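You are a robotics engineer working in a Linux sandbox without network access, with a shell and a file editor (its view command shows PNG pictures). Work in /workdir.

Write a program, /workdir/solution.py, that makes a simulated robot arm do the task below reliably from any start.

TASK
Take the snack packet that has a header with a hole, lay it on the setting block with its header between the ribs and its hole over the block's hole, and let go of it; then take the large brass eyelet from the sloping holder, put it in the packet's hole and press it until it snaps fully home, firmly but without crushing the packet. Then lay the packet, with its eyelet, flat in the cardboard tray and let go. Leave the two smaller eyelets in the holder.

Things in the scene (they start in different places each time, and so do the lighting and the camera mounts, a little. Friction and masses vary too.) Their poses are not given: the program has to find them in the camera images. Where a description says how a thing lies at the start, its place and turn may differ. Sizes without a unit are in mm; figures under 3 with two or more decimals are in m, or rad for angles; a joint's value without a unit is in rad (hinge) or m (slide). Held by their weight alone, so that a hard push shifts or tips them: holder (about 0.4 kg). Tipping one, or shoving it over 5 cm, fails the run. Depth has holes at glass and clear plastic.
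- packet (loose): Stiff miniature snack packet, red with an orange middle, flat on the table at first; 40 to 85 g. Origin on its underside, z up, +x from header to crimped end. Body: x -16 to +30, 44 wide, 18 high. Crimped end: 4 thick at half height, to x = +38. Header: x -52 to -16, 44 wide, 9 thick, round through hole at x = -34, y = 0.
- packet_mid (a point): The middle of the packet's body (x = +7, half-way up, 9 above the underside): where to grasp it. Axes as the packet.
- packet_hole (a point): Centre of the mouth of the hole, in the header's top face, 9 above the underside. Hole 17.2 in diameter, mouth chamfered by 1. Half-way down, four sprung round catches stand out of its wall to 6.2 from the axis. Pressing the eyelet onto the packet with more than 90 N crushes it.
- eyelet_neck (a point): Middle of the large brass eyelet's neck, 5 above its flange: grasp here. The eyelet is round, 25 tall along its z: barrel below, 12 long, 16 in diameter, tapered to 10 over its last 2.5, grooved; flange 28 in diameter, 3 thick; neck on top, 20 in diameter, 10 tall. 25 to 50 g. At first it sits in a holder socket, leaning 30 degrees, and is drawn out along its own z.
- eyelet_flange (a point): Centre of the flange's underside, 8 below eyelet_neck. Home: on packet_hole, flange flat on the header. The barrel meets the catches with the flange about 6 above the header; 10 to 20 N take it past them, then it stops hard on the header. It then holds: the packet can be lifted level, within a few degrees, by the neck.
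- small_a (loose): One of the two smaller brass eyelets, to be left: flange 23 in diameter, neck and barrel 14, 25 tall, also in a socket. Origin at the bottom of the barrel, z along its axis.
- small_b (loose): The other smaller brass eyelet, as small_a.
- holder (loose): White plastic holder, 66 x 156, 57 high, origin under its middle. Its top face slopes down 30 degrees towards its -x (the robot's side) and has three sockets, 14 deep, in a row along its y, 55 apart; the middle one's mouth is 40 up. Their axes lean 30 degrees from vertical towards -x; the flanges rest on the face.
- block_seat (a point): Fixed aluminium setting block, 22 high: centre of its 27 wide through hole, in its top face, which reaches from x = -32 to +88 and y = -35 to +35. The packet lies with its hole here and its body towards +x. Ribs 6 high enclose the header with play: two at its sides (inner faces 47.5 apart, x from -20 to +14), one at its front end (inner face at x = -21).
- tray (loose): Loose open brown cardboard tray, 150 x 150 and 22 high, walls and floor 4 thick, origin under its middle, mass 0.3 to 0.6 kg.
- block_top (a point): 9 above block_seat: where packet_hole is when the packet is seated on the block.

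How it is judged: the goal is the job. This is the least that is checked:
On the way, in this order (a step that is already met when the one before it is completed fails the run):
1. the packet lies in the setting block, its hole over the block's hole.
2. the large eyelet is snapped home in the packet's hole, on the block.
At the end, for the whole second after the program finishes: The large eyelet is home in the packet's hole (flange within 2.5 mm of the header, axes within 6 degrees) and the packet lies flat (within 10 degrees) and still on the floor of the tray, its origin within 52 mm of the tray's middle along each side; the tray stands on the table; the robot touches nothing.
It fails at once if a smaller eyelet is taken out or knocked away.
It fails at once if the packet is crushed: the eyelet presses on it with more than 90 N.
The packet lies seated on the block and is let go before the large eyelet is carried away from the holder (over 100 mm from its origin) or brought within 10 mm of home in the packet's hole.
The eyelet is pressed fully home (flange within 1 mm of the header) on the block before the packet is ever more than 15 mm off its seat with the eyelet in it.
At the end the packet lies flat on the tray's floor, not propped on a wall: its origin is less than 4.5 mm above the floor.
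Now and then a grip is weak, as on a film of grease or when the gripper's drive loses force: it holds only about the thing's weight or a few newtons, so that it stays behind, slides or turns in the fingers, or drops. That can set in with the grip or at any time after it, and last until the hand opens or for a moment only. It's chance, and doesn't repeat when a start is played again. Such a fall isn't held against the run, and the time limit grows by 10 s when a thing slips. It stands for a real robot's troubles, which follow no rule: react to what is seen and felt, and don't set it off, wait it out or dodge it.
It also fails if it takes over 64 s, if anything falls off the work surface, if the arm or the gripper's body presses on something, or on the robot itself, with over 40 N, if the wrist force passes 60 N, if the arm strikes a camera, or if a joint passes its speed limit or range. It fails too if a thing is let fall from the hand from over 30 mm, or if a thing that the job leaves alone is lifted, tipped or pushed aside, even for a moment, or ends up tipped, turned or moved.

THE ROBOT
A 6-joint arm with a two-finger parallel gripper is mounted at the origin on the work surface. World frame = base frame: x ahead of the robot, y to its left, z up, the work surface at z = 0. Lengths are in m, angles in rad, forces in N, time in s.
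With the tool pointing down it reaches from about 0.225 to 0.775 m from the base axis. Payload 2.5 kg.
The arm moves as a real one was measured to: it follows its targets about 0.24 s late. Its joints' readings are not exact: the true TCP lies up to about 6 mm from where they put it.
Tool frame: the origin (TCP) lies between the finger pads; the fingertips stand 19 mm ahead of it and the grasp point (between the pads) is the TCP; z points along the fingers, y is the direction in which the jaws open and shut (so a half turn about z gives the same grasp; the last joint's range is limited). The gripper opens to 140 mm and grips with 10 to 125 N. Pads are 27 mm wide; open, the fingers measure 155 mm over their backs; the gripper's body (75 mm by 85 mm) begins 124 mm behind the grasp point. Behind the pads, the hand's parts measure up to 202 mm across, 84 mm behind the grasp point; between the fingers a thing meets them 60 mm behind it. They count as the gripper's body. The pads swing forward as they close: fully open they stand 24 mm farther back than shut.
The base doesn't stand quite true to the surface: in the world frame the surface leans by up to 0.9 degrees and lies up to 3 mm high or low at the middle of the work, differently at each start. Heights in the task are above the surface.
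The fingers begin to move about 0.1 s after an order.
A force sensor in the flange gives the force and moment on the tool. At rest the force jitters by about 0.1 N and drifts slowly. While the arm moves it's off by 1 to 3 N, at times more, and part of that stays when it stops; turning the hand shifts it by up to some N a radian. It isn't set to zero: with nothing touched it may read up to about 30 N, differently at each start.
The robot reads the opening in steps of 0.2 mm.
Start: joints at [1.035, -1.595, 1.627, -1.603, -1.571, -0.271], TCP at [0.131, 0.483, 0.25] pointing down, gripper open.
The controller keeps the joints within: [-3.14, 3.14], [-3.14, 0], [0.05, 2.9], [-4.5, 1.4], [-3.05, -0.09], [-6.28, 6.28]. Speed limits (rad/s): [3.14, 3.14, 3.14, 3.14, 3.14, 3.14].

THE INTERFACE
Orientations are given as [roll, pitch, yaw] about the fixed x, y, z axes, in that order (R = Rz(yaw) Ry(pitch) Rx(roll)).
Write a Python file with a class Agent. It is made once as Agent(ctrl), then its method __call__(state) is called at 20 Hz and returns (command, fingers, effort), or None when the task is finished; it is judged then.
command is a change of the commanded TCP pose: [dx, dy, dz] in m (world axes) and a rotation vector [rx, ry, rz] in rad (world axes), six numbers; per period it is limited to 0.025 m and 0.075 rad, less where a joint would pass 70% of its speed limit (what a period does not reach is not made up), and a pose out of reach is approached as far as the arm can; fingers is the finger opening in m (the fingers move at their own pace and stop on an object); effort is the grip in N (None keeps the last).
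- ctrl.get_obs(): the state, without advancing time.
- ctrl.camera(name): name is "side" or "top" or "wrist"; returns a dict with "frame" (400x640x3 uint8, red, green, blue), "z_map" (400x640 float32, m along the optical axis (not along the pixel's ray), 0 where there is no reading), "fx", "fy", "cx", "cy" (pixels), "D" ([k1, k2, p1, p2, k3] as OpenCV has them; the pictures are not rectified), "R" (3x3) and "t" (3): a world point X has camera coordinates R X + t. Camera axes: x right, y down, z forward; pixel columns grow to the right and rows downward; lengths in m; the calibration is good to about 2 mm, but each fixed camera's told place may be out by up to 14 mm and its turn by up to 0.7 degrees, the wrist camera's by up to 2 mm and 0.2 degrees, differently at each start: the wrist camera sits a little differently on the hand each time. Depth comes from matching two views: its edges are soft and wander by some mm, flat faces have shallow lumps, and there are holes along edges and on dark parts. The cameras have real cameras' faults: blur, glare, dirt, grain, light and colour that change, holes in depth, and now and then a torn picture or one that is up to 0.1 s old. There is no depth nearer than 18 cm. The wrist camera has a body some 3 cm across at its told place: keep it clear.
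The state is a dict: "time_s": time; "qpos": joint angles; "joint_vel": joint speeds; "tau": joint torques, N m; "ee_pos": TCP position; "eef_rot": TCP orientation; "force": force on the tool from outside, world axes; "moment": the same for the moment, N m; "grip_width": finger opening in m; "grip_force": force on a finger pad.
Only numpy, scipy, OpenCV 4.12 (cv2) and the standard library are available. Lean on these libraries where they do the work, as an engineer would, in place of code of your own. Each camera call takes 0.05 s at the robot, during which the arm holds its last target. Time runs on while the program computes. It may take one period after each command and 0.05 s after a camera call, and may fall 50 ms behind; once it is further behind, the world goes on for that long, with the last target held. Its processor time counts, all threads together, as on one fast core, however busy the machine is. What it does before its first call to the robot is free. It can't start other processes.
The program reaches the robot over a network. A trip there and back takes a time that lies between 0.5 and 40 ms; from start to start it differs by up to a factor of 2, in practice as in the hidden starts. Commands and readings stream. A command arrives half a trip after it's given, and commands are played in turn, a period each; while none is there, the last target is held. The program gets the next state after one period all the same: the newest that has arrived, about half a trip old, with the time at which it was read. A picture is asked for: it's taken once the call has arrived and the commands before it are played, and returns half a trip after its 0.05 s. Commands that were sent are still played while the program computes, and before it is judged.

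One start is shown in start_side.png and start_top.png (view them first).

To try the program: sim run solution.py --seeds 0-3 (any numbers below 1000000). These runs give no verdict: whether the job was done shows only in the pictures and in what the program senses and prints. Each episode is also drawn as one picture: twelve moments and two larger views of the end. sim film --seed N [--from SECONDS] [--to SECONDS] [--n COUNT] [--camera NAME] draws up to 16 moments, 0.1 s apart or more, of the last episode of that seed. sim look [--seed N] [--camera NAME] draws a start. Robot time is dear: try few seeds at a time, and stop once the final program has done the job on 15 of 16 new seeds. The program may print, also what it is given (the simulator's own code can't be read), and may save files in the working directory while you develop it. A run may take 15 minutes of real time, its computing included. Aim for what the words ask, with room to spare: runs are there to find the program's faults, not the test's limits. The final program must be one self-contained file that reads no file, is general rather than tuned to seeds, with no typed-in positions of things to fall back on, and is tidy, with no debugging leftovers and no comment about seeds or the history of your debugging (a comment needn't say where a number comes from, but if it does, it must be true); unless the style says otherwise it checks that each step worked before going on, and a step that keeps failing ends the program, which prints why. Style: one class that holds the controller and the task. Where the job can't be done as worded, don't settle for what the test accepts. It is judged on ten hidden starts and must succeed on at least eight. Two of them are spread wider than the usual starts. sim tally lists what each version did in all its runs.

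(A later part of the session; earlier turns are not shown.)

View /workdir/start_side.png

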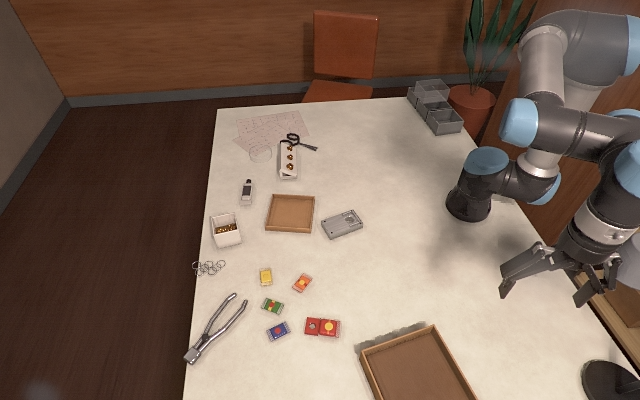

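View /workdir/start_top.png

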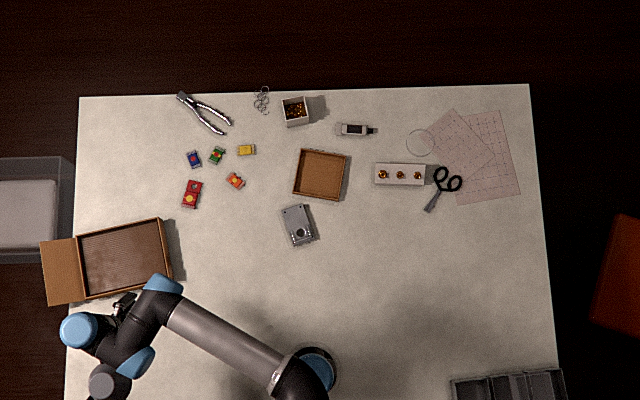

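```bash
cd /workdir; sim film --seed 8 --from 20.5 --to 25.5 --n 16 --camera wrist; python3 t3.py d/e_2371751037 0 30 20.6 24.6 | awk 'NR%2==0'
```

```text
picture: /workdir/pics/part_0_8.png
20.67 [435.023  36.716  72.689] [ 0.069 -0.005 -1.268] [11.9  7.3  3.5] 0.0 16.0 39.3
20.77 [435.006  36.72   71.506] [ 0.087 -0.011 -0.686] [12.4  7.   3.7] 0.0 16.0 39.3
20.87 [435.048  36.716  71.337] [ 0.047 -0.012 -1.6  ] [12.9  7.1  4.5] 0.0 16.0 39.3
20.97 [435.073  36.707  71.067] [ 0.021 -0.004 -1.6  ] [12.4  7.1  4.9] 0.0 16.0 39.3
21.07 [435.066  36.703  70.495] [ 0.03  -0.003 -1.6  ] [12.   7.   5.1] 0.0 16.0 39.3
21.17 [435.061  36.699  69.959] [ 0.035 -0.002 -1.6  ] [12.4  6.2  4.5] 0.0 16.0 39.3
21.27 [435.066  36.702  69.431] [ 0.031 -0.007 -1.6  ] [12.6  5.8  3.6] 0.0 16.0 39.3
21.37 [435.052  36.706  68.881] [ 0.047 -0.013 -1.6  ] [12.3  6.7  4.2] 0.0 16.0 39.3
21.47 [435.058  36.712  68.349] [ 0.041 -0.021 -1.6  ] [12.6  6.9  4. ] 0.0 16.0 39.3
21.57 [435.083  36.693  67.841] [ 0.017 -0.005 -1.6  ] [12.5  6.6  5. ] 0.0 16.0 39.4
21.67 [435.205  36.665  67.434] [-0.104  0.021 -1.6  ] [11.6  7.2  8.4] 0.0 16.0 39.6
21.77 [435.34   36.623  67.066] [-0.239  0.062 -1.601] [11.7  7.  10.6] 0.0 16.0 39.8
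21.87 [435.441  36.594  66.706] [-0.339  0.089 -1.601] [11.4  5.7 11.3] 0.0 16.0 39.9
21.97 [435.443  36.585  66.277] [-0.341  0.097 -1.601] [11.5  6.5 10.2] 0.0 16.0 39.8
22.07 [435.336  36.65   65.756] [-0.233  0.029 -1.601] [12.3  6.6  9.6] 0.0 16.0 39.8
22.17 [435.476  36.636  65.484] [-0.372  0.042 -1.601] [11.8  6.  11.8] 0.0 16.0 39.8
22.27 [435.359  36.653  64.936] [-0.254  0.022 -1.601] [11.6  8.   7.8] 0.0 16.0 39.6
22.37 [435.239  36.655  64.403] [-0.133  0.018 -1.6  ] [12.6  6.4  5.1] 0.0 16.0 39.4
22.47 [435.09   36.694  63.813] [ 0.017 -0.023 -1.6  ] [12.9  6.9  3.3] 0.0 16.0 39.2
22.57 [435.042  36.686  63.262] [ 0.066 -0.018 -1.6  ] [13.2  7.4  3.4] 0.0 16.0 39.2
22.67 [435.033  36.688  62.714] [ 0.075 -0.023 -1.6  ] [13.   7.   3.6] 0.0 16.0 39.2
22.77 [435.027  36.69   62.159] [ 0.082 -0.026 -1.6  ] [12.9  6.9  3.8] 0.0 16.0 39.2
22.87 [435.03   36.684  61.611] [ 0.08  -0.023 -1.6  ] [12.3  6.3  3.9] 0.0 16.0 39.2
22.97 [435.041  36.681  61.066] [ 0.07  -0.023 -1.6  ] [12.   6.6  4.5] 0.0 16.0 39.2
23.07 [435.043  36.676  60.518] [ 0.069 -0.02  -1.6  ] [12.2  7.1  3.9] 0.0 16.0 39.2
23.17 [435.202  36.643  60.13 ] [-0.09   0.011 -1.6  ] [11.6  7.7 10.8] 0.0 16.0 39.8
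23.27 [435.557  36.547  59.998] [-0.444  0.106 -1.601] [10.9  7.1 18. ] 0.0 16.0 40.4
23.37 [435.826  36.512  59.882] [-0.714  0.141 -1.702] [ 9.3  7.9 23.7] 0.0 16.0 40.9
23.47 [436.009  36.511  59.818] [-0.908  0.144 -1.902] [ 7.9  8.1 27.8] 0.0 16.0 41.3
23.57 [436.159  36.503  59.745] [-1.074  0.154 -2.102] [ 7.1  8.1 31.1] 0.0 16.0 41.6
23.67 [436.315  36.511  59.686] [-1.254  0.152 -2.303] [ 6.1  9.  35. ] 0.0 16.0 41.9
23.77 [436.451  36.502  59.615] [-0.07   0.004  0.232] [ 5.5  9.1 38.5] 44.0 16.0 42.2
23.87 [436.592  36.539  59.726] [-0.21  -0.034  0.121] [ 6.2  9.1 32.3] 44.0 16.0 41.7
23.97 [435.937  36.596  59.165] [ 0.444 -0.091  0.683] [12.2  6.3  4.3] 44.0 34.2 0.0
24.07 [436.079  36.558  59.369] [ 0.256 -0.011  8.326] [13.3  6.4  4.2] 44.0 44.0 0.0
24.17 [436.162  36.541  59.92 ] [ 0.075  0.092 24.591] [12.9  6.   3.7] 44.0 44.0 0.0
24.27 [436.1    36.57   63.993] [ 0.138  0.063 20.341] [13.2  7.4  3.2] 44.0 44.0 0.0
24.37 [436.414  36.539  72.664] [-0.15   0.07   7.183] [12.2  7.8  3.8] 44.0 44.0 0.0
24.47 [436.605  36.536  78.413] [13.553  4.655  0.48 ] [13.8  7.5  5.7] 58.0 44.0 0.0
24.57 [437.023  36.793  79.69 ] [42.91  14.215 -2.841] [12.1  6.5  4.8] 58.0 49.9 0.0
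```

View /workdir/pics/part_0_8.png

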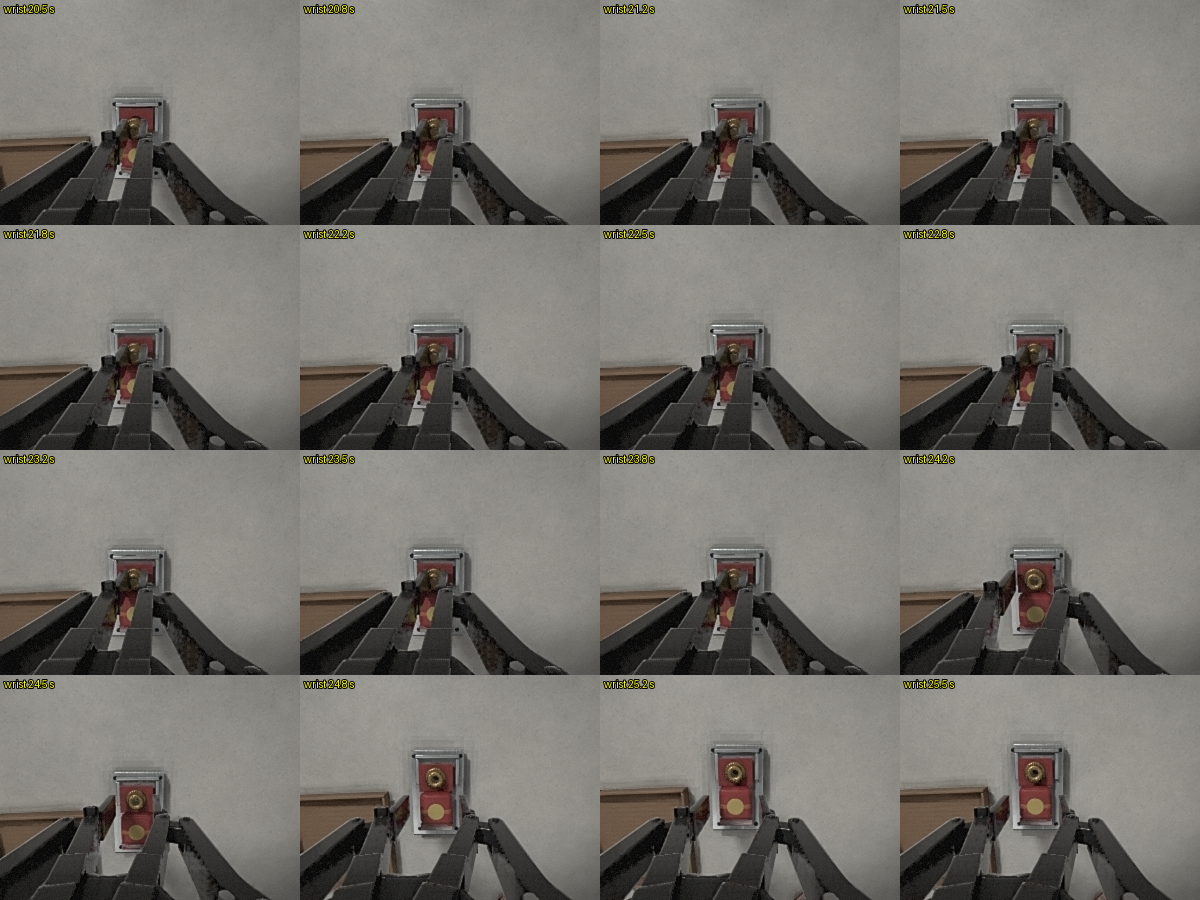

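```bash
cd /workdir; python3 t3.py d/e_2293532441 0 30 17.9 19.2; python3 - <<'E'
s=open('solution.py').read()
head='''"""Seat a snack packet on the setting block, press the large eyelet into it and lay it in the tray.

Everything is found with the wrist camera: roughly from high above, then exactly from close by.
Lengths are in mm and poses are 4 x 4 matrices; metres appear only at the robot's interface.
The steps are generators that yield one command a period and raise RuntimeError when a check fails.
An eyelet's pose has its origin in the middle of the flange's underside, with z towards the neck.
"""
from itertools import product
from types import SimpleNamespace

import cv2
import numpy as np
from scipy.ndimage import gaussian_filter1d
from scipy.optimize import least_squares
from scipy.spatial.transform import Rotation

# Arm
PERIOD = 0.05
SPEED = 400.0                 # mm/s
TURN_RATE = 1.25              # rad/s
WRIST_RATE = 1.7              # rad/s of the last joint
WRIST_RANGE = 6.0             # rad
LEAD = 0.11                   # s by which commands run ahead, against the arm's lag
STIFFNESS = 20.0              # N/mm between the commanded and the actual TCP

# Hand
FINGERTIP, FINGER_THICKNESS, PAD_WIDTH = 19.0, 7.5, 27.0
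FINGER_GIVE = 0.07            # mm/N by which the opening reads less than a gripped part's width
PACKET_OPENING, EYELET_OPENING, FULL_OPENING = 58.0, 44.0, 140.0
PACKET_GRIP, EYELET_GRIP, LIGHT_GRIP = 45.0, 40.0, 12.0   # N
TOUCH_FORCE, PRESS_FORCE = 4.0, 32.0                      # N
SIDE_GRASP_LEAN = np.radians(30)                          # the most that keeps the pads off the table

# Things
PACKET_WIDTH, HEADER, BODY = 44.0, 9.0, 18.0
HOLE_X, BODY_X, BALANCE_X = -34.0, 7.0, -1.5
DISC_X, DISC_RADIUS = 9.2, 11.2                           # the disc printed on the packet's body
NECK_WIDTH, FLANGE_RADIUS, SMALL_FLANGE_RADIUS = 20.0, 14.0, 11.5
FLANGE, EYELET_TOP, BARREL = 3.0, 13.0, 12.0              # from the flange's underside
EYELET_RIMS = np.array([(5, -12), (8, -9.5), (14, 0), (14, 3), (10, 13)])   # radius, z
RESTING_TILT = np.radians(58)                             # of an eyelet lying on flange and barrel
BLOCK_HEIGHT, TRAY_FLOOR = 22.0, 4.0
SOCKET_HEIGHT, SOCKET_PITCH, SOCKET_LEAN = 40.0, 55.0, np.radians(30)

# Search: TCP positions from which the camera covers the arm's reach, and the map that it fills.
SURVEY_POINTS = [(540, 0, 390), (620, 60, 330), (440, -200, 390), (440, 200, 390)]
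MAP_CENTRE, MAP_HALF_SIZE, MAP_CELL = (530, 0), (350, 620), 5.0
GOOD_MATCH = {"packet": 0.25, "block": 0.18, "holder": 0.2, "tray": 0.22, "eyelet": 0.3}
FAIR_MATCH = 0.33
TRIES = 7


class Agent:
    def __init__(self, ctrl):
        cv2.setNumThreads(1)
        self.ctrl = ctrl
        self.templates = {name: self.make_templates(name) for name in GOOD_MATCH}
        self.rays = None              # direction of each wrist pixel
        self.state = None
        self.target = None            # commanded TCP pose
        self.opening, self.effort = FULL_OPENING, PACKET_GRIP
        self.held = None              # what is in the hand, and how
        self.neck_clearance = 3.0     # between the fingertips and the flange
        self.camera_skew = 0.0        # error of the camera's told place along the jaws
        self.table = np.eye(4)        # the surface as last seen
        self.tall = np.empty((0, 3))  # points on things that a low carry would hit
        self.poses = {}               # where things were last seen or let go
        self.failures = 0             # in the current step
        self.script = self.run()

    def __call__(self, state):
        self.state = state
        if self.target is None:
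            self.target = self.tool()
        return next(self.script, None)

    # ------------------------------------------------------------------ task

    def run(self):
        try:
            yield from self.survey(["packet", "block", "holder", "tray"])
            for step in (self.seat_packet, self.set_eyelet, self.pack):
                yield from self.attempt(step)
        except RuntimeError as error:
            self.say(f"giving up: {error}")
        else:
            self.say("done: the packet lies in the tray with its eyelet home")

    def attempt(self, step):
        for self.failures in range(TRIES):
            try:
                return (yield from step())
            except RuntimeError as error:
                self.say(f"{step.__name__}: {error}")
            yield from self.empty_hand()
        raise RuntimeError(f"{step.__name__} failed {TRIES} times")

    def say(self, text):
        print(f"{self.state['time_s']:5.1f} s  {text}")

    def survey(self, names, first=()):
        """Look down from high up, from the `first` points too, until the named things are found."""
        costs = dict.fromkeys(names, FAIR_MATCH)
        yield from self.rise(110)
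        for point in (*first, *SURVEY_POINTS):
            self.opening = FULL_OPENING
            yield from self.move(self.hand_over(self.pose(*point)))
            view = self.look()
            tall = (view.height[::3, ::3] > 36) & (view.height[::3, ::3] < 150)
            self.tall = np.vstack([self.tall, view.points[::3, ::3][tall]])
            for name in names:
                if costs[name] > GOOD_MATCH[name]:
                    cost, pose = self.match(view, name, MAP_CENTRE, MAP_HALF_SIZE)
                    if cost < costs[name]:
                        costs[name], self.poses[name] = cost, pose
            if all(costs[name] <= GOOD_MATCH[name] for name in names):
                return
        missing = [name for name in names if costs[name] >= FAIR_MATCH]
        if missing:
            raise RuntimeError("cannot find the " + " or the ".join(missing))

    def seat_packet(self):
        packet = yield from self.locate_packet()
        if self.is_seated(packet):
            return
        yield from self.pick_packet(packet)

        # Held back from the seat, the header and the block's front show in the same picture.
        yield from self.travel(self.holding(self.seat() @ self.pose(x=45, z=22)))
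        self.measure_packet_in_hand()
        self.poses["block"] = self.measure(self.fit_block, self.poses["block"])
        yield from self.move(self.holding(self.seat() @ self.pose(z=16)), settle=False)
        yield from self.lay_down(self.seat())
        if not self.is_seated((yield from self.locate_packet())):
            raise RuntimeError("the packet does not lie between the ribs")

    def set_eyelet(self):
        eyelet = yield from self.locate_eyelet()
        for _ in range(4):
            if self.is_in_hole(eyelet) or self.tilt(eyelet) < 0.2 or self.is_at_holder(eyelet, 0):
                break
            yield from self.right_eyelet(eyelet)
            eyelet = yield from self.locate_eyelet()
        else:
            raise RuntimeError("cannot stand the eyelet up")
        if self.is_in_hole(eyelet):
            felt_home = yield from self.press_with_fingertips()
        else:
            yield from self.pick_eyelet(eyelet)
            felt_home = yield from self.insert_eyelet(PRESS_FORCE)
        if not self.is_home((yield from self.locate_packet()), felt_home):
            raise RuntimeError("the eyelet is not home")

    def pack(self):
        packet = yield from self.locate_packet()
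        if not self.is_in_tray(packet):
            yield from self.pick_packet(packet)

            # Any turn fits in the tray. The barrel stands out below, so the header lies a little high.
            middle, yaw = self.poses["tray"][:2, 3], self.yaw(packet)
            lying = self.pose(x=7, z=TRAY_FLOOR + 1.5, pitch=0.045)
            yield from self.travel(self.holding(self.on_table(middle, yaw) @ self.pose(z=40) @ lying))
            self.measure_packet_in_hand()
            yield from self.lay_down(self.on_table(middle, yaw) @ lying)
            packet = yield from self.locate_packet()
        if not self.is_in_tray(packet):
            raise RuntimeError("the packet does not lie flat in the tray")
        if not self.is_home(packet, True):
            raise RuntimeError("the eyelet is no longer home")

    def vantage(self, tries=0):
        """A sideways step for the camera after failures, to get away from glare and dirt."""
        return self.pose(y=(0, 25, -25)[(self.failures + tries) % 3])

    # ------------------------------------------------------------------ packet

    def seat(self):
        """The packet's pose when it lies on the block."""
        return self.poses["block"] @ self.pose(x=-HOLE_X, z=BLOCK_HEIGHT)

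    def hole(self):
        return self.poses["packet"] @ self.pose(x=HOLE_X, z=HEADER)

    def is_seated(self, packet, play=3.0):
        hole = np.linalg.inv(self.seat()) @ packet @ self.pose(x=HOLE_X)
        self.say(f"DBG seat {hole[:3, 3].round(1)} yaw {self.yaw(hole):.3f} tilt {self.tilt(hole):.3f}")
        return (np.hypot(hole[0, 3] - HOLE_X, hole[1, 3]) < play and abs(hole[2, 3]) < 2
                and abs(self.yaw(hole)) < 0.15 and self.tilt(hole) < 0.06)

    def is_in_tray(self, packet):
        """Whether it lies flat at the height of the floor, which it can only do inside the walls."""
        x, y = (np.linalg.inv(self.poses["tray"]) @ packet)[:2, 3]
        lying = np.linalg.inv(self.table) @ packet
        self.say(f"DBG tray {x:.1f} {y:.1f} z {lying[2, 3]:.1f} tilt {self.tilt(lying):.3f}")
        return max(abs(x), abs(y)) < 55 and abs(lying[2, 3] - TRAY_FLOOR - 1.5) < 2 and self.tilt(lying) < 0.12

    def locate_packet(self):
        """Hover over the packet and measure its pose; search for it if it is not where it was."""
        for tries in range(3):
            guess = self.poses["packet"]
            level = self.pose(*guess[:3, 3], yaw=self.yaw(guess)) @ self.vantage(tries)
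            hover = self.hand_over(level @ self.pose(x=28, z=BODY + 24 + FINGERTIP))
            shift, turn = self.difference(self.target, hover)
            self.opening = PACKET_OPENING
            if np.linalg.norm(shift) > 10 or np.linalg.norm(turn) > 0.15:
                yield from self.travel(hover)
            try:
                self.poses["packet"] = self.measure(self.fit_packet, guess)
                return self.poses["packet"]
            except RuntimeError:
                cost, found = self.match(self.look(), "packet", guess[:2, 3], (200, 200))
            if cost < GOOD_MATCH["packet"]:
                self.poses["packet"] = found
            else:
                yield from self.survey(["packet"], [(*guess[:2, 3] + (50, 0), 220)])
        raise RuntimeError("cannot measure the packet")

    def pick_packet(self, packet):
        """Grip the body from its sides, as near its balance as there is room for the fingers."""
        x, y, z = self.nearby(self.look(), packet, 80).T
        low = z < BODY + 12

        def obstruction(grasp):
            tip_height, grip_x, opening = grasp
            under = (abs(x - grip_x) < PAD_WIDTH / 2 + 1) & (z > tip_height + 1) & low
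            return max(30, np.sum(under & (abs(y) > 28) & (abs(y) < opening / 2 + FINGER_THICKNESS + 1)))

        best = min(product((3.5, 8), (BALANCE_X, 8, 16), (PACKET_OPENING, 52)), key=obstruction)
        tip_height, grip_x, self.opening = best
        self.say(f"DBG grasp {best} {obstruction(best)}")
        grasp = self.hand_over(packet @ self.pose(x=grip_x, z=tip_height + self.fingertip(PACKET_WIDTH)))
        yield from self.approach(grasp, BODY + 12, by_touch=obstruction(best) > 30)
        yield from self.grip("packet", packet, PACKET_WIDTH, PACKET_GRIP)
        self.held.grip_x = grip_x
        height = (np.linalg.inv(self.table) @ packet)[2, 3]
        yield from self.move(self.pose(z=max(44 - height, 22)) @ self.target, settle=False)

    def measure_packet_in_hand(self):
        """Update how the packet is held. The jaws centre it, which shows the camera's skew."""
        tool = self.tool()
        in_hand = np.linalg.inv(tool) @ self.measure(self.fit_packet, tool @ self.held.in_hand)
        d = np.linalg.inv(self.held.in_hand) @ in_hand
        self.say(f"DBG in hand {d[:3, 3].round(2)} {Rotation.from_matrix(d[:3, :3]).as_rotvec().round(3)}")
        if self.tilt(self.hand_over(in_hand)) > 0.17:
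            raise RuntimeError("the packet has turned in the fingers")
        skew = (in_hand @ self.pose(x=self.held.grip_x, z=HEADER))[1, 3]
        self.camera_skew += skew
        self.held.in_hand = self.pose(y=-skew) @ in_hand

    def lay_down(self, packet):
        """Lower the held packet to about the given pose, until it touches, and let go."""
        goal = self.holding(packet)
        yield from self.move(self.raised(goal, 4), speed=120)
        touched = yield from self.push(14, TOUCH_FORCE)
        self.say(f"DBG touch {touched} {(np.linalg.inv(goal) @ self.tool())[:3, 3].round(2)}")
        if not touched:
            raise RuntimeError("felt nothing under the packet")
        yield from self.release(PACKET_OPENING)

    # ------------------------------------------------------------------ eyelet

    def is_at_holder(self, eyelet, margin):
        x, y, _ = abs(self.apply(np.linalg.inv(self.poses["holder"]), eyelet[:3, 3]))
        return x < 25 + margin and y < 75 + margin

    def is_in_hole(self, eyelet):
        eyelet = np.linalg.inv(self.hole()) @ eyelet
        return np.hypot(*eyelet[:2, 3]) < 5 and eyelet[2, 3] < 11 and self.tilt(eyelet) < 0.4

    def is_home(self, packet, felt_home):
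        """Whether the neck stands as high as it does when home; `felt_home` if it gives no depth."""
        heights = []
        for _ in range(3):
            x, y, z = self.nearby(self.look(), packet @ self.pose(x=HOLE_X, z=HEADER), 20).T
            neck = z[(abs(np.hypot(x, y) - 7) < 1.5) & (z < 30)]
            if len(neck) > 40:
                heights.append(np.percentile(neck, 70))
        self.say(f"DBG neck {np.round(heights, 1)}")
        self.is_seated(packet)
        return -2.5 < np.median(heights) - EYELET_TOP < 1.5 if heights else felt_home

    def locate_eyelet(self):
        """Find the large eyelet: in the holder, or wherever it has come to lie since."""
        if "eyelet" not in self.poses:
            return (yield from self.locate_in_holder())
        if self.is_at_holder(self.poses["eyelet"], 30):
            try:
                return (yield from self.locate_in_holder())
            except RuntimeError:
                self.say("the eyelet is not in its socket")
        return (yield from self.locate_loose_eyelet())

    def locate_in_holder(self):
        face = self.poses["holder"] @ self.pose(z=SOCKET_HEIGHT, pitch=-SOCKET_LEAN)
        self.opening = EYELET_OPENING
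        yield from self.travel(self.hand_over(face @ self.vantage() @ self.pose(x=20, z=70)))
        face = self.measure(self.fit_face, face)
        eyelet = self.measure(self.fit_large_eyelet, face)
        socket = SOCKET_PITCH * round((np.linalg.inv(face) @ eyelet)[1, 3] / SOCKET_PITCH)
        self.poses["holder"] = eyelet @ self.pose(y=-socket, pitch=SOCKET_LEAN) @ self.pose(z=-SOCKET_HEIGHT)
        yield from self.move(self.hand_over(eyelet @ self.pose(x=5, z=EYELET_TOP + 14 + FINGERTIP)))
        e2 = self.measure(self.fit_large_flange, eyelet)
        self.say(f"DBG eyelet {(np.linalg.inv(face) @ eyelet)[:3, 3].round(2)} {(np.linalg.inv(e2) @ eyelet)[:3, 3].round(2)}")
        return e2

    def locate_loose_eyelet(self):
        """Search round the place where it left the hand, then view it from two sides."""
        place = self.poses["eyelet"][:2, 3]
        yield from self.travel(self.hand_over(self.pose(*place + (50, 0), 140)))
        cost, found = self.match(self.look(), "eyelet", place, (200, 300))
        if cost < GOOD_MATCH["eyelet"]:
            self.poses["eyelet"] = found
        else:
            yield from self.survey(["eyelet"], [(*place + (50, 0), 260)])
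        rough = self.poses["eyelet"][:3, 3]
        self.opening, planes = EYELET_OPENING, []
        for side in (-90, 60):
            yield from self.move(self.hand_over(self.pose(rough[0] + 45, rough[1] + side, 110)))
            planes.append(self.tangent_planes(self.look(), rough))
        self.poses["eyelet"] = self.fit_loose_eyelet(np.vstack(planes), rough)
        return self.poses["eyelet"]

    def pick_eyelet(self, eyelet):
        grasp = self.hand_over(eyelet @ self.pose(z=FLANGE + self.neck_clearance + FINGERTIP))
        yield from self.approach(grasp, EYELET_TOP + 3, by_touch=False)
        try:
            yield from self.grip("eyelet", eyelet, NECK_WIDTH, EYELET_GRIP)
        except RuntimeError:
            if self.width() > NECK_WIDTH + 4:
                self.neck_clearance += 1.5
            raise
        yield from self.move(self.raised(grasp, 36), speed=100, settle=False)

    def insert_eyelet(self, force):
        """Push the held eyelet into the hole with `force` and let go; True if it felt home."""
        # Held back from the hole, the hand leaves the header in view.
        yield from self.travel(self.holding(self.hole()) @ self.pose(x=-22, z=-42))
        self.poses["packet"] = self.measure(self.fit_packet, self.poses["packet"])
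        if not self.is_seated(self.poses["packet"], play=5):
            raise RuntimeError("the packet has left its seat")
        hole = self.pose(*self.hole()[:3, 3])
        hole[:3, :3] = self.on_table(hole[:2, 3], self.yaw(self.poses["block"]))[:3, :3]
        yield from self.move(self.holding(hole @ self.pose(z=BARREL + 12)), settle=False)
        yield from self.move(self.holding(hole @ self.pose(z=BARREL + 1)), speed=80)
        met = yield from self.push(BARREL + 10, force, -hole[:3, 2])
        gap = (np.linalg.inv(hole) @ self.tool() @ self.held.in_hand)[2, 3]
        self.say(f"DBG press {met} {(np.linalg.inv(hole) @ self.tool() @ self.held.in_hand)[:3, 3].round(2)}")
        if gap > BARREL - 1:
            raise RuntimeError("the barrel does not enter the hole")
        yield from self.release(EYELET_OPENING)
        return met and gap < 2.5

    def press_with_fingertips(self):
        """Press an eyelet that stands loose in the hole, with the jaws shut."""
        yield from self.locate_packet()
        top = self.on_table(self.hole()[:2, 3], self.yaw(self.poses["block"]))
        top = self.hand_over(top @ self.pose(z=BLOCK_HEIGHT + HEADER + EYELET_TOP + FINGERTIP))
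        self.opening, self.effort = 0.0, LIGHT_GRIP
        yield from self.move(self.raised(top, 24))
        yield from self.move(self.raised(top, 12), speed=60)
        met = yield from self.push(17, PRESS_FORCE)
        gap = -(np.linalg.inv(top) @ self.tool())[2, 3]
        self.say(f"DBG tip press {met} {gap:.1f}")
        yield from self.move(self.raised(self.target, 15), settle=False, guard=False)
        return met and gap < 2.5

    def right_eyelet(self, eyelet):
        """Grip a fallen eyelet across its flange and turn it by leaning the hand.

        If that can bring it upright, stand it in the hole; else lay it down nearer to upright.
        """
        self.say(f"righting the eyelet, which lies {np.degrees(self.tilt(eyelet)):.0f} degrees from upright")
        tilt = self.tilt(eyelet)
        heading = np.arctan2(eyelet[1, 2], eyelet[0, 2]) if tilt < 2.8 else np.pi
        to_hole = tilt < 2 * SIDE_GRASP_LEAN + 0.15

        # Of the two turns of the hand that give this grasp, take the one with the camera to the robot.
        lean = 1 if np.cos(heading) > 0 else -1
        yaw = heading if lean > 0 else heading + np.pi
        eyelet = self.pose(*eyelet[:3, 3], pitch=lean * tilt, yaw=yaw)
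        middle = self.pose(z=FLANGE / 2)

        def grasp():
            centre = self.pose(*(eyelet @ middle)[:3, 3], pitch=lean * SIDE_GRASP_LEAN, yaw=yaw)
            return self.hand_over(centre @ self.pose(x=2 * lean * to_hole, z=FINGERTIP - 4))

        # The arm's errors change as the hand leans, so look again from there.
        height = (np.linalg.inv(self.table) @ eyelet)[2, 3]
        yield from self.move(grasp() @ self.pose(x=-15, z=-50))
        planes = self.tangent_planes(self.look(), eyelet[:3, 3])
        floor = self.table @ (0, 0, height, 1)
        fit = least_squares(lambda c: np.r_[self.hull_gaps(planes, c, eyelet[:3, 2]),
                                            5 * (c - floor[:3]) @ self.table[:3, 2]],
                            eyelet[:3, 3], loss="soft_l1", f_scale=0.5)
        self.say(f"DBG refit {(fit.x - eyelet[:3, 3]).round(1)} {np.median(abs(fit.fun)):.2f} height {height:.1f}")
        eyelet[:3, 3] = fit.x
        yield from self.move(self.raised(grasp(), 35), settle=False)
        yield from self.approach(grasp(), 12, by_touch=True)
        yield from self.grip("eyelet", eyelet, 2 * FLANGE_RADIUS, 2 * LIGHT_GRIP)
        yield from self.move(self.pose(z=30 if to_hole else 12) @ self.target, speed=100, settle=False)
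        if to_hole:
            yield from self.insert_eyelet(TOUCH_FORCE)
            return
        tilt = max(tilt - 2 * SIDE_GRASP_LEAN, RESTING_TILT)
        turned = self.holding(self.pose(*(eyelet @ middle)[:3, 3], pitch=lean * tilt, yaw=yaw)
                              @ np.linalg.inv(middle))
        yield from self.move(self.pose(z=12) @ turned, settle=False)
        yield from self.move(self.pose(z=6) @ turned)
        yield from self.push(10, TOUCH_FORCE, -self.table[:3, 2])
        yield from self.release(EYELET_OPENING)

    # ------------------------------------------------------------------ hand

    @staticmethod
    def fingertip(opening):
        """How far the fingertips stand ahead of the TCP; they swing back as the jaws open."""
        return FINGERTIP - 24 * (opening / FULL_OPENING) ** 2.4

    def width(self):
        return self.state["grip_width"] * 1000 + FINGER_GIVE * self.state["grip_force"]

    def holding(self, pose):
        """The TCP pose that puts the held thing at `pose`."""
        return pose @ np.linalg.inv(self.held.in_hand)

    def approach(self, grasp, height, by_touch):
        """Line up `height` short of the grasp and go in, `by_touch` if something may be in the way."""
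        yield from self.move(self.raised(grasp, height), settle=by_touch)
        if by_touch:
            yield from self.push(height - 1, TOUCH_FORCE)
            yield from self.wait(0.2)
        else:
            yield from self.move(grasp, speed=100)

    def grip(self, name, pose, width, effort):
        """Close on the thing that lies at `pose` and check the grip."""
        self.opening, self.effort = 0.0, effort
        yield from self.wait(0.2)
        for _ in range(20):
            before = self.width()
            yield self.command()
            if abs(self.width() - before) < 0.3:
                break
        self.say(f"DBG grip {self.width():.1f} {self.state['grip_force']:.1f}")
        if abs(self.width() - width) > 3.5:
            raise RuntimeError(f"the fingers closed to {self.width():.1f} mm, not {width:.0f}")
        if self.state["grip_force"] < effort / 3:
            raise RuntimeError("the grip is weak")
        self.held = SimpleNamespace(name=name, width=width, picked_at=self.target,
                                    in_hand=np.linalg.inv(self.target) @ pose)

    def note_let_go(self):
        if self.held:
            self.poses[self.held.name] = self.tool() @ self.held.in_hand
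            self.held = None

    def check_grip(self):
        if self.held and self.width() < self.held.width - 10:
            name = self.held.name
            self.note_let_go()
            raise RuntimeError(f"the {name} slipped out of the fingers")

    def release(self, opening):
        self.note_let_go()
        self.opening = opening
        for _ in range(20):
            yield self.command()
            if self.width() > opening - 3:
                break
        yield from self.move(self.raised(self.target, 24), settle=False, guard=False)

    def empty_hand(self):
        """After a failed step, put back whatever is still held and get clear."""
        opening = self.width() + 14 if self.opening == 0 else self.opening
        if self.held:
            place = self.held.picked_at
            try:
                yield from self.move(self.pose(z=25) @ self.target, settle=False, guard=False)
                yield from self.travel(self.raised(place, 45))
                self.effort = LIGHT_GRIP      # lets a thing that has shifted slide back as it lands
                yield from self.move(self.raised(place, 15), speed=40, guard=False)
                yield from self.push(15, 3 * TOUCH_FORCE)
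            except RuntimeError as error:
                self.say(f"putting back: {error}")
        yield from self.release(opening)

'''
a=s.index("    # ------------------------------------------------------------------ arm")
s=head+s[a:]
open('solution.py','w').write(s)
from ed import *
with Ed() as R:
    a=s.index("    def move(self"); b=s.index("    # ------------------------------------------------------------------ pictures")
    R(s[a:b],'''    def move(self, goal, speed=SPEED, settle=True, guard=True):
        """Move in a straight line. With `guard`, stop and raise on meeting something."""
        start = self.target
        shift, turn = self.difference(start, goal)
        swing = np.arctan2(goal[1, 3], goal[0, 3]) - np.arctan2(start[1, 3], start[0, 3])
        if abs(turn[2]) > 0.5 and abs(self.state["qpos"][5] + swing - turn[2]) > WRIST_RANGE:
            turn *= 1 - 2 * np.pi / np.linalg.norm(turn)
        seconds = max(np.linalg.norm(shift) / speed, np.linalg.norm(turn) / TURN_RATE,
                      abs(swing - turn[2]) / WRIST_RATE, PERIOD)
        ramp = np.hanning(8 if seconds < 0.3 else 11)[1:-1]
        rate = np.convolve(np.ones(int(np.ceil(seconds / PERIOD))), ramp)
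        rate = np.r_[rate / rate.sum(), 0]

        # The force reading wanders when the hand turns or moves far.
        free = self.force()
        limit = 12 + 6 * np.linalg.norm(turn) + 0.01 * np.linalg.norm(shift) if guard else np.inf
        for share in np.cumsum(rate) + LEAD / PERIOD * rate:
            yield self.command(self.displaced(start, shift * share, turn * share))
            yield from self.watch(free, limit)
        if settle:
            yield from self.settle(goal, free, limit)

    def watch(self, free, limit):
        """Raise if the held thing is gone, or if the force has moved by `limit` from `free`."""
        self.check_grip()
        if np.linalg.norm(self.force() - free) > limit:
            yield self.command(self.raised(self.tool(), 1))
            raise RuntimeError("met something on the way")

    def settle(self, goal, free, limit):
        """Wait until the arm is at `goal`, making up once for what the controller left out."""
        still, made_up = 0, False
        for _ in range(50):
            shift, turn = map(np.linalg.norm, self.difference(self.tool(), goal))
            still = still + 1 if np.abs(self.state["joint_vel"]).max() < 0.005 else 0
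            if (shift < 0.4 and turn < 0.002) or (still > 2 and shift < 1.5 and turn < 0.006):
                return
            if still > 4:
                if made_up or np.linalg.norm(self.force() - free) > limit / 2 or np.isinf(limit):
                    break
                self.say("DBG resync")
                self.target, still, made_up = self.tool(), -6, True
            yield self.command(goal)
            yield from self.watch(free, limit)
        raise RuntimeError("the arm does not reach its goal")

    def rise(self, height):
        """Go straight up unless the TCP is about `height` high already."""
        lack = height - self.target[2, 3]
        if lack > 6:
            yield from self.move(self.pose(z=lack) @ self.target, settle=False, guard=False)

    def travel(self, goal):
        """Move to `goal`, passing over whatever stands beside the way."""
        way = (goal - self.target)[:2, 3]
        if np.linalg.norm(way) > 70:
            places = self.tall[:, :2] - self.target[:2, 3]
            along = np.clip(places @ way / (way @ way), 0, 1)
            beside = self.tall[np.linalg.norm(places - along[:, None] * way, axis=1) < 60, 2]
            top = np.percentile(beside, 95) if len(beside) > 5 else self.on_table(goal[:2, 3], 0)[2, 3] + 32
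            height = top + 12 + (FINGERTIP + 15 if self.held and self.held.name == "eyelet" else FINGERTIP + 3)
            yield from self.rise(height)
            if height - goal[2, 3] > 8:
                yield from self.move(self.pose(z=height - goal[2, 3]) @ goal, settle=False)
        yield from self.move(goal)

    def push(self, distance, force, axis=None):
        """Advance along `axis` or the fingers until meeting `force`; False if `distance` runs out.

        The target is kept on a leash ahead of the actual TCP, which bounds the force however late
        the arm follows. Sideways the hand is held on its line like a soft spring.
        """
        axis = self.target[:3, 2] if axis is None else axis
        start, free = self.tool()[:3, 3], self.force()
        leash, advance = max(force / STIFFNESS, 1.5), 0.0
        for _ in range(160):
            load, moved = self.force() - free, self.tool()[:3, 3] - start
            resistance, ahead = -load @ axis, (self.target - self.tool())[:3, 3] @ axis
            before, advance = advance, moved @ axis
            if resistance > force or advance > distance:
                yield self.command(self.pose(*(-0.2 * axis)) @ self.tool())
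                return resistance > force
            if resistance > 0.4 * force and advance - before < 0.06:
                leash += 0.1
            side = load + resistance * axis
            give = 0.012 * side * max(0, 1 - 2 / max(np.linalg.norm(side), 1e-6))
            back = 0.1 * (advance * axis - moved)
            yield self.command(self.pose(*(axis * min(leash - ahead, 0.6) + give + back)) @ self.target)
            self.check_grip()
        return False

''')
    R("self.circle(HOLE_X, 8.6,","self.circle(HOLE_X, 8.4,")
    R("self.circle(BODY_X, DISC_RADIUS","self.circle(DISC_X, DISC_RADIUS")
    R("        self.dbg = growth, share\n        return pose if share > 0.5 and abs(growth) < 1.2","        self.dbg = growth, share\n        return pose if share > 0.45 and abs(growth) < 1.3")
    R('"holder": 20, "tray": 24}','"holder": 20, "tray": 24, "eyelet": 6}')
    R("""        else:
            outline = shape = box(-75, 75, 150)
""","""        elif name == "tray":
            outline = shape = box(-75, 75, 150)
        else:
            outline = shape = np.hypot(x, y) < FLANGE_RADIUS - 1
""")
    R('range(0, 90 if name == "tray" else 360, 12)','range(0, {"tray": 90, "eyelet": 1}.get(name, 360), 12)')
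    R('from a map seen from above; or None."""','from a map seen from above, and its cost."""')
    R("""        elif name == "tray":
            cue =""","""        elif name == "eyelet":
            x, y, _ = cv2.split(abs(cv2.transform(view.points, np.linalg.inv(self.poses["holder"])[:3])))
            brass = (view.brown > 0.06) & (view.height > 9) & ((x > 25) | (y > 75))
            cue = self.saturated(brass | (view.height > 60), 1)
        elif name == "tray":
            cue =""")
    a=s.index("        if cost > GOOD_MATCH[name]:"); b=s.index("    # ------------------------------------------------------------------ exact fits")
    R(s[a:b],'''        pose = self.on_table(corner + MAP_CELL * np.array([row, column]), yaw)
        if name in ("packet", "eyelet"):
            # These may lie on top of other things.
            middle, top = (BODY_X, BODY) if name == "packet" else (0, 9)
            x, y, z = self.nearby(view, pose @ self.pose(x=middle, z=top), 45).T
            z = z[(np.hypot(x, y) < 10) & (z < 60)]
            pose = pose @ self.pose(z=np.median(z) if len(z) else 0)
        return cost, pose

''')
    a=s.index("    def fit_face("); b=s.index("    def fit_flange(")
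    R(s[a:b],'''    def fit_face(self, view, pose):
        """Lay a pose on the holder's sloping face at the sockets' height, with x up the slope."""
        for _ in range(2):
            points = self.nearby(view, pose, 70)
            x, y, z = abs(points).T
            between = abs(y % SOCKET_PITCH - SOCKET_PITCH / 2) < 8
            points = points[(x < 25) & (y < 70) & (z < 18) & (between | (x > 19))]
            if len(points) < 300:
                return None
            pose = pose @ self.fit_plane(points, (10, 3, 2))
            local = np.linalg.inv(view.table) @ pose
            if abs(self.tilt(local) - SOCKET_LEAN) > 0.1:
                return None
            pose = pose @ self.pose(yaw=np.arctan2(local[2, 1], local[2, 0]))
            pose = pose @ self.pose(x=(SOCKET_HEIGHT - local[2, 3]) / np.sin(SOCKET_LEAN))
        return pose

''')
    a=s.index("    def fit_holder("); b=s.index("    # ------------------------------------------------------------------ geometry")
    R(s[a:b],'''    def fit_large_eyelet(self, view, face):
        """Pose of the large eyelet, if it is in one of the sockets."""
        found = [self.fit_large_flange(view, face @ self.pose(y=y)) for y in (-SOCKET_PITCH, 0, SOCKET_PITCH)]
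        found = [pose for pose in found if pose is not None]
        return found[0] if len(found) == 1 else None

    def tangent_planes(self, view, centre):
        """Planes through the camera that touch the brass blob at `centre`: outward normal, offset."""
        u, v = self.project(view, centre).astype(int)
        half = int(26 * view.matrix[0, 0] / np.linalg.norm(centre - view.eye))
        window = np.s_[max(v - half, 0):max(v + half, 0), max(u - half, 0):max(u + half, 0)]
        patch = view.yellow[window]
        if patch.shape != (2 * half, 2 * half):
            raise RuntimeError("the eyelet is out of view")
        core = np.s_[half * 2 // 3:half * 4 // 3, half * 2 // 3:half * 4 // 3]
        ground = np.median([patch[0], patch[-1], patch[:, 0], patch[:, -1]])
        brass = np.uint8(patch > 0.6 * ground + 0.4 * np.percentile(patch[core], 70))
        brass = cv2.morphologyEx(brass, cv2.MORPH_CLOSE, np.ones((3, 3)))
        brass = cv2.morphologyEx(brass, cv2.MORPH_OPEN, cv2.getStructuringElement(cv2.MORPH_ELLIPSE, (5, 5)))
        _, labels = cv2.connectedComponents(brass)
        if not labels[core].any():
            raise RuntimeError("the eyelet does not show")
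        blob = labels == np.bincount(labels[core][labels[core] > 0]).argmax()
        self.dbg = view, window, blob
        directions = self.circle(0, 1, (0, 0))[:, :2]
        extent = (self.rays[window][blob][:, :2] @ directions.T).max(axis=0) + 0.5 / view.matrix[0, 0]
        normals = np.c_[directions, -extent] @ view.rotation.T / np.hypot(1, extent)[:, None]
        return np.c_[normals, normals @ view.eye]

    @staticmethod
    def hull_gaps(planes, centre, axis):
        """How far an eyelet at `centre` with the given axis reaches through each plane."""
        along = planes[:, :3] @ axis
        across = np.sqrt(np.maximum(1 - along ** 2, 1e-9))
        return planes[:, :3] @ centre + (np.c_[across, along] @ EYELET_RIMS.T).max(axis=1) - planes[:, 3]

    def fit_loose_eyelet(self, planes, centre):
        """The pose, in any attitude, at which the large eyelet just touches all the planes."""
        def gaps(p):
            tilt, heading = p[3:]
            axis = np.array([np.sin(tilt) * np.cos(heading), np.sin(tilt) * np.sin(heading), np.cos(tilt)])
            return self.hull_gaps(planes, p[:3], axis)

        starts = product((0.3, 1.1, 2.0, 2.8), np.arange(4) * np.pi / 2)
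        fit = min((least_squares(gaps, np.r_[centre, start], loss="soft_l1", f_scale=0.5, max_nfev=15,
                                 x_scale=(1, 1, 1, 0.1, 0.1)) for start in starts), key=lambda f: f.cost)
        self.say(f"DBG loose {fit.x[:3].round(1)} {np.degrees(fit.x[3:]).round()} {np.median(abs(fit.fun)):.2f} {fit.fun.mean():.2f}")
        if np.median(abs(fit.fun)) > 1:
            raise RuntimeError("what was found is not the large eyelet")
        tilt, heading = fit.x[3:]
        return self.pose(*fit.x[:3], pitch=tilt, yaw=heading) @ self.pose(yaw=-heading)

''')
E
cat > drop.py <<'E'
import sys; sys.path.insert(0,'/workdir')
import numpy as np, dev, json
CFG=json.load(open('/workdir/drop.json'))
class Agent(dev.Agent):
    """Test only: opens the jaws for a moment during a carry."""
    def __init__(s,c):
        super().__init__(c); s.t0=None; s.k=None; s.ng=0; s.last=None; s.rng=np.random.default_rng()
    def __call__(s,st):
        r=super().__call__(st)
        if r is None: return r
        if s.held is not None and s.held is not s.last:
            s.last=s.held; s.ng+=1
            stage='eyelet' if s.held.name=='eyelet' else ('packet2' if 'eyelet' in s.poses else 'packet1')
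            if stage in CFG: s.t0=st['time_s']+s.rng.uniform(*CFG.pop(stage)); s.w=s.held.width
        if s.t0 and st['time_s']>s.t0 and s.held: s.k=4; s.t0=None; print('   INJECT',round(st['time_s'],2),(st['ee_pos']*1e3).round())
        if s.k: s.k-=1; return r[0],(s.w+2)/1000,r[2]
        return r
E
echo '{"eyelet":[1.2,2.0]}' > drop.json; sim run drop.py --seeds 10-13 > o2.txt; grep -v "match [pbht]\|drawn" o2.txt
```

```text
17.93 [518.086  50.107  95.396] [ 5.238 15.352  0.098] [  0.7 -11.4  -2.2] 0.0 16.3 40.1
17.98 [519.678  54.737  95.316] [ 3.646 10.722  0.178] [  0.6 -11.7  -2.3] 0.0 16.3 40.1
18.02 [520.339  57.163  95.258] [2.986 8.295 0.236] [ -0.3 -11.6  -1.4] 0.0 16.3 40.1
18.07 [520.499  58.244  95.21 ] [2.825 7.215 0.284] [ -1.  -13.4  -2.2] 0.0 16.3 40.1
18.12 [520.5    58.666  95.178] [2.825 6.793 0.316] [ -1.2 -13.2  -1.6] 0.0 16.3 40.1
18.18 [520.403  58.815  95.155] [2.921 6.643 0.339] [ -1.9 -13.   -1.5] 0.0 16.3 40.1
18.23 [520.328  58.836  95.155] [2.996 6.623 0.339] [ -1.8 -13.5  -1.2] 0.0 16.3 40.1
18.27 [520.265  58.826  95.151] [3.059 6.633 0.344] [ -1.9 -13.   -1.3] 0.0 16.3 40.1
18.32 [520.223  58.797  95.157] [3.101 6.661 0.337] [ -1.7 -13.2  -1.6] 0.0 16.3 40.1
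18.38 [520.184  58.776  95.152] [0. 0. 0.] [ -1.6 -12.6  -1.5] 0.0 16.3 40.1
18.43 [520.162  58.754  95.153] [ 0.022  0.022 -0.001] [ -1.6 -13.   -1.2] 0.0 16.3 40.1
18.48 [520.142  58.739  95.145] [3.183 6.72  0.349] [ -1.5 -13.1  -1.4] 0.0 16.3 40.1
18.52 [520.125  58.727  95.14 ] [3.199 6.731 0.354] [ -1.3 -12.7  -1.4] 0.0 16.3 40.1
18.57 [520.105  58.83   95.121] [3.22  6.628 0.373] [ -1.8 -13.3  -1.2] 0.0 16.3 40.1
18.62 [520.518  59.664  95.184] [2.806 5.795 0.31 ] [ -2.4 -12.9  -1.6] 0.0 16.3 40.1
18.68 [521.173  60.932  95.284] [2.151 4.527 0.21 ] [ -1.9 -12.7  -1.3] 0.0 16.3 40.1
18.73 [521.754  62.122  95.348] [1.57  3.336 0.146] [ -0.6 -12.7  -1.5] 0.0 16.3 40.1
18.77 [522.201  63.069  95.386] [1.123 2.39  0.108] [ -0.6 -12.9  -1.3] 0.0 16.3 40.1
18.82 [522.52   63.784  95.406] [0.804 1.675 0.088] [ -1.3 -13.   -1.6] 0.0 16.3 40.1
18.88 [522.745  64.285  95.422] [0.579 1.174 0.072] [ -1.3 -12.8  -1.3] 0.0 16.3 40.1
18.93 [522.907  64.644  95.438] [0.417 0.815 0.057] [ -0.8 -12.4  -1.2] 0.0 16.3 40.1
18.98 [523.015  64.89   95.447] [0.309 0.569 0.047] [ -1.2 -12.8  -1.3] 0.0 16.3 40.1
19.02 [523.089  65.052  95.454] [0.235 0.407 0.04 ] [ -1.3 -12.7  -1.2] 0.0 16.3 40.1
19.07 [523.156  65.159  95.474] [-1.462  0.391 -1.154] [ -1.5 -12.8  -1.2] 0.0 16.3 40.1
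seed 10: ran (61.26 s, 0.38 s of it while the program computed)
  peaks (forces smoothed over 0.04 s; joint_speed as a share of its limit): {'wrist_N': 8.71, 'joint_speed': 0.58}
  printed:
    d/e_2828299323
      4.6 s  DBG seat [-16.4 287.9 -21.3] yaw -1.319 tilt 0.001
      4.6 s  DBG grasp (3.5, -1.5, 58.0) 30
      6.2 s  DBG grip 44.8 46.1
      8.2 s  DBG in hand [-0.48 -0.68 -0.28] [-0.001  0.001 -0.   ]
     10.5 s  DBG touch True [-0.09 -0.03 -0.02]
     11.6 s  DBG seat [-34.2  -0.1   0.1] yaw -0.002 tilt 0.004
     14.2 s  DBG eyelet [-1.34 55.75  0.  ] [-1.03 -0.56  0.  ]
     15.6 s  DBG grip 19.0 39.9
       INJECT 17.54 [474. -96. 102.]
     17.9 s  DBG seat [-32.8   0.5   0.3] yaw -0.002 tilt 0.002
     18.2 s  set_eyelet: the eyelet slipped out of the fingers
     19.4 s  DBG match eyelet 0.400 [640.65915693 -38.45634233] 0.00
     20.4 s  DBG match eyelet 0.400 [485. 435.] 0.00
     21.5 s  DBG match eyelet 0.400 [640. 180.] 0.00
     22.4 s  DBG match eyelet 0.258 [485. -80.] 0.00
     25.1 s  DBG loose [488.8 -78.8  64.1] [120. 195.] 5.42 -5.76
     25.1 s  set_eyelet: what was found is not the large eyelet
     26.2 s  DBG match eyelet 0.400 [ 645.1843798  -219.96084814] 0.00
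     27.2 s  DBG match eyelet 0.400 [505. 435.] 0.00
     28.4 s  DBG match eyelet 0.400 [ 460. -535.] 0.00
     29.3 s  DBG match eyelet 0.213 [480. -80.] 0.00
     31.9 s  DBG loose [484.8 -79.7  64. ] [107.  15.] 4.78 -5.13
     31.9 s  set_eyelet: what was found is not the large eyelet
     33.1 s  DBG match eyelet 0.400 [590.17111709 -74.96038702] 0.00
     34.1 s  DBG match eyelet 0.400 [620. 490.] 0.00
     35.3 s  DBG match eyelet 0.400 [445. 585.] 0.00
     36.2 s  DBG match eyelet 0.276 [480. -80.] 0.00
     38.8 s  DBG loose [484.7 -79.7  63.8] [107.  15.] 4.75 -5.16
     38.8 s  set_eyelet: what was found is not the large eyelet
     40.0 s  DBG match eyelet 0.400 [ 465.15955272 -349.96163142] 0.00
     41.0 s  DBG match eyelet 0.400 [640. 490.] 0.00
     42.2 s  DBG match eyelet 0.400 [455. 585.] 0.00
     43.0 s  DBG match eyelet 0.248 [480. -80.] 0.00
     45.7 s  DBG loose [484.9 -79.7  64.2] [108.  15.] 4.87 -5.14
     45.7 s  set_eyelet: what was found is not the large eyelet
     46.8 s  DBG match eyelet 0.400 [645.17787301 -29.9693506 ] 0.00
     47.9 s  DBG match eyelet 0.400 [635. 490.] 0.00
     49.0 s  DBG match eyelet 0.400 [460. 565.] 0.00
     49.9 s  DBG match eyelet 0.279 [480. -80.] 0.00
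     52.5 s  DBG loose [488.6 -78.7  64.4] [121. 195.] 4.57 -5.12
     52.5 s  set_eyelet: what was found is not the large eyelet
     53.7 s  DBG match eyelet 0.400 [ 620.17795599 -179.96379581] 0.00
     54.7 s  DBG match eyelet 0.400 [500. 425.] 0.00
     55.9 s  DBG match eyelet 0.400 [ 395. -550.] 0.00
     56.8 s  DBG match eyelet 0.257 [480. -80.] 0.00
     59.4 s  DBG loose [488.6 -78.7  64.3] [122. 196.] 4.56 -5.15
     59.4 s  set_eyelet: what was found is not the large eyelet
     59.9 s  giving up: set_eyelet failed 7 times
seed 11: stopped at 23.14 s: the force at the wrist passed 60 N (23.14 s, 0.37 s of it while the program computed)
  peaks (forces smoothed over 0.04 s; joint_speed as a share of its limit): {'wrist_N': 60.99, 'joint_speed': 0.58}
  printed:
    d/e_2828481980
      4.5 s  DBG seat [-124.2  291.2  -19.6] yaw 0.003 tilt 0.010
      4.5 s  DBG grasp (3.5, -1.5, 58.0) 30
      6.3 s  DBG grip 45.0 45.9
      8.2 s  DBG in hand [ 0.22  1.14 -0.03] [-0.003  0.001 -0.   ]
     10.3 s  DBG touch True [-0.1  -0.02 -0.65]
     11.5 s  DBG seat [-34.7   0.2   0.1] yaw -0.003 tilt 0.009
     14.2 s  DBG eyelet [ -1.01 -57.85   0.  ] [ 0.86 -0.3   0.  ]
     15.7 s  DBG grip 19.0 40.0
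       INJECT 17.21 [ 471. -173.   93.]
     17.6 s  set_eyelet: the eyelet slipped out of the fingers
     18.9 s  DBG match eyelet 0.102 [477.96778311 -79.9186345 ] 0.00
     21.0 s  DBG loose [479.8 -78.    8.8] [ 31. 142.] 0.49 0.55
     21.0 s  righting the eyelet, which lies 31 degrees from upright
     22.3 s  DBG refit [ 0.9 -1.7  1.3] 0.35 height 9.8
seed 12: ran (61.78 s, 0.38 s of it while the program computed)
  peaks (forces smoothed over 0.04 s; joint_speed as a share of its limit): {'wrist_N': 49.62, 'joint_speed': 0.58}
  printed:
    d/e_2828595229
      4.4 s  DBG seat [-88.3 200.2 -21.5] yaw -0.020 tilt 0.007
      4.4 s  DBG grasp (3.5, -1.5, 58.0) 30
      6.2 s  DBG grip 44.7 45.9
      7.8 s  DBG in hand [ 0.18  0.34 -0.35] [0.005 0.001 0.001]
     10.1 s  DBG touch True [-0.26 -0.01 -0.05]
     11.2 s  DBG seat [-33.8  -0.3   0. ] yaw 0.001 tilt 0.007
     13.9 s  DBG eyelet [-1.62 -0.36  0.  ] [ 0.26 -0.25  0.  ]
     15.4 s  DBG grip 18.2 39.0
       INJECT 17.12 [ 468. -158.  106.]
     17.5 s  set_eyelet: the eyelet slipped out of the fingers
     18.9 s  DBG match eyelet 0.092 [487.39917385 -25.45514593] 0.00
     20.7 s  DBG loose [484.1 -24.5  16.5] [51. 39.] 0.53 -0.15
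     20.7 s  righting the eyelet, which lies 51 degrees from upright
     22.1 s  DBG refit [ 2.1  0.  -0. ] 0.55 height 9.0
     22.4 s  set_eyelet: met something on the way
     24.1 s  DBG match eyelet 0.136 [484.14891447  25.54220457] 0.00
     25.8 s  DBG loose [484.5  27.1  44.5] [ 93. 263.] 2.48 -1.20
     25.8 s  set_eyelet: what was found is not the large eyelet
     27.0 s  DBG match eyelet 0.081 [488.51392896 -23.90921552] 0.00
     29.1 s  DBG loose [484.1 -24.4  16.8] [57. 32.] 0.49 -0.05
     29.1 s  righting the eyelet, which lies 57 degrees from upright
     30.4 s  DBG refit [ 1.6  0.2 -0.1] 0.30 height 9.3
     30.8 s  set_eyelet: met something on the way
     32.4 s  DBG match eyelet 0.128 [484.0788337  -24.39706762] 0.00
     34.2 s  DBG loose [485.6 -21.8  20.4] [141. 266.] 0.76 -0.20
     34.2 s  righting the eyelet, which lies 141 degrees from upright
     36.2 s  DBG refit [ 0.5 -1.3 -2.9] 1.10 height 12.8
     40.1 s  DBG grip 26.2 23.3
     42.3 s  set_eyelet: met something on the way
     51.1 s  DBG match eyelet 0.086 [486.09400246 -23.12201784] 0.00
     52.9 s  DBG loose [483.7 -24.8  16.1] [54. 41.] 0.65 -0.15
     52.9 s  righting the eyelet, which lies 54 degrees from upright
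     54.3 s  DBG refit [ 1.9 -0.3 -0. ] 0.43 height 8.6
     54.7 s  set_eyelet: met something on the way
     56.5 s  DBG match eyelet 0.066 [483.74728935 -24.7743453 ] 0.00
     58.3 s  DBG loose [483.8 -24.8  16.3] [50. 41.] 0.60 -0.16
     58.3 s  righting the eyelet, which lies 50 degrees from upright
     59.6 s  DBG refit [2.2 0.3 0. ] 0.31 height 8.8
     60.0 s  set_eyelet: met something on the way
     60.5 s  giving up: set_eyelet failed 7 times
seed 13: stopped at 22.57 s: the force at the wrist passed 60 N (22.57 s, 0.38 s of it while the program computed)
  peaks (forces smoothed over 0.04 s; joint_speed as a share of its limit): {'wrist_N': 61.57, 'joint_speed': 0.58}
  printed:
    d/e_2828861805
      4.5 s  DBG seat [-40.1 331.5 -19.9] yaw 1.024 tilt 0.008
      4.5 s  DBG grasp (3.5, -1.5, 58.0) 30
      6.2 s  DBG grip 44.8 46.0
      8.1 s  DBG in hand [-0.16  1.64 -0.37] [-0.005 -0.002  0.001]
     10.4 s  DBG touch True [-0.18 -0.08 -0.16]
     11.5 s  DBG seat [-33.9   0.1   0.1] yaw -0.006 tilt 0.004
     13.8 s  DBG eyelet [ -1.22 -55.85   0.  ] [ 0.92 -0.07  0.  ]
     15.2 s  DBG grip 18.6 39.4
       INJECT 16.88 [ 453. -293.  103.]
     17.3 s  set_eyelet: the eyelet slipped out of the fingers
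     18.6 s  DBG match eyelet 0.142 [ 463.9668761  -115.52638802] 0.00
     20.3 s  DBG loose [ 464.4 -112.9   16.2] [113. -36.] 0.67 0.16
     20.3 s  righting the eyelet, which lies 113 degrees from upright
     21.6 s  DBG refit [ 0.3  1.  -0.7] 0.38 height 11.9
     22.6 s  set_eyelet: met something on the way
4 run
```

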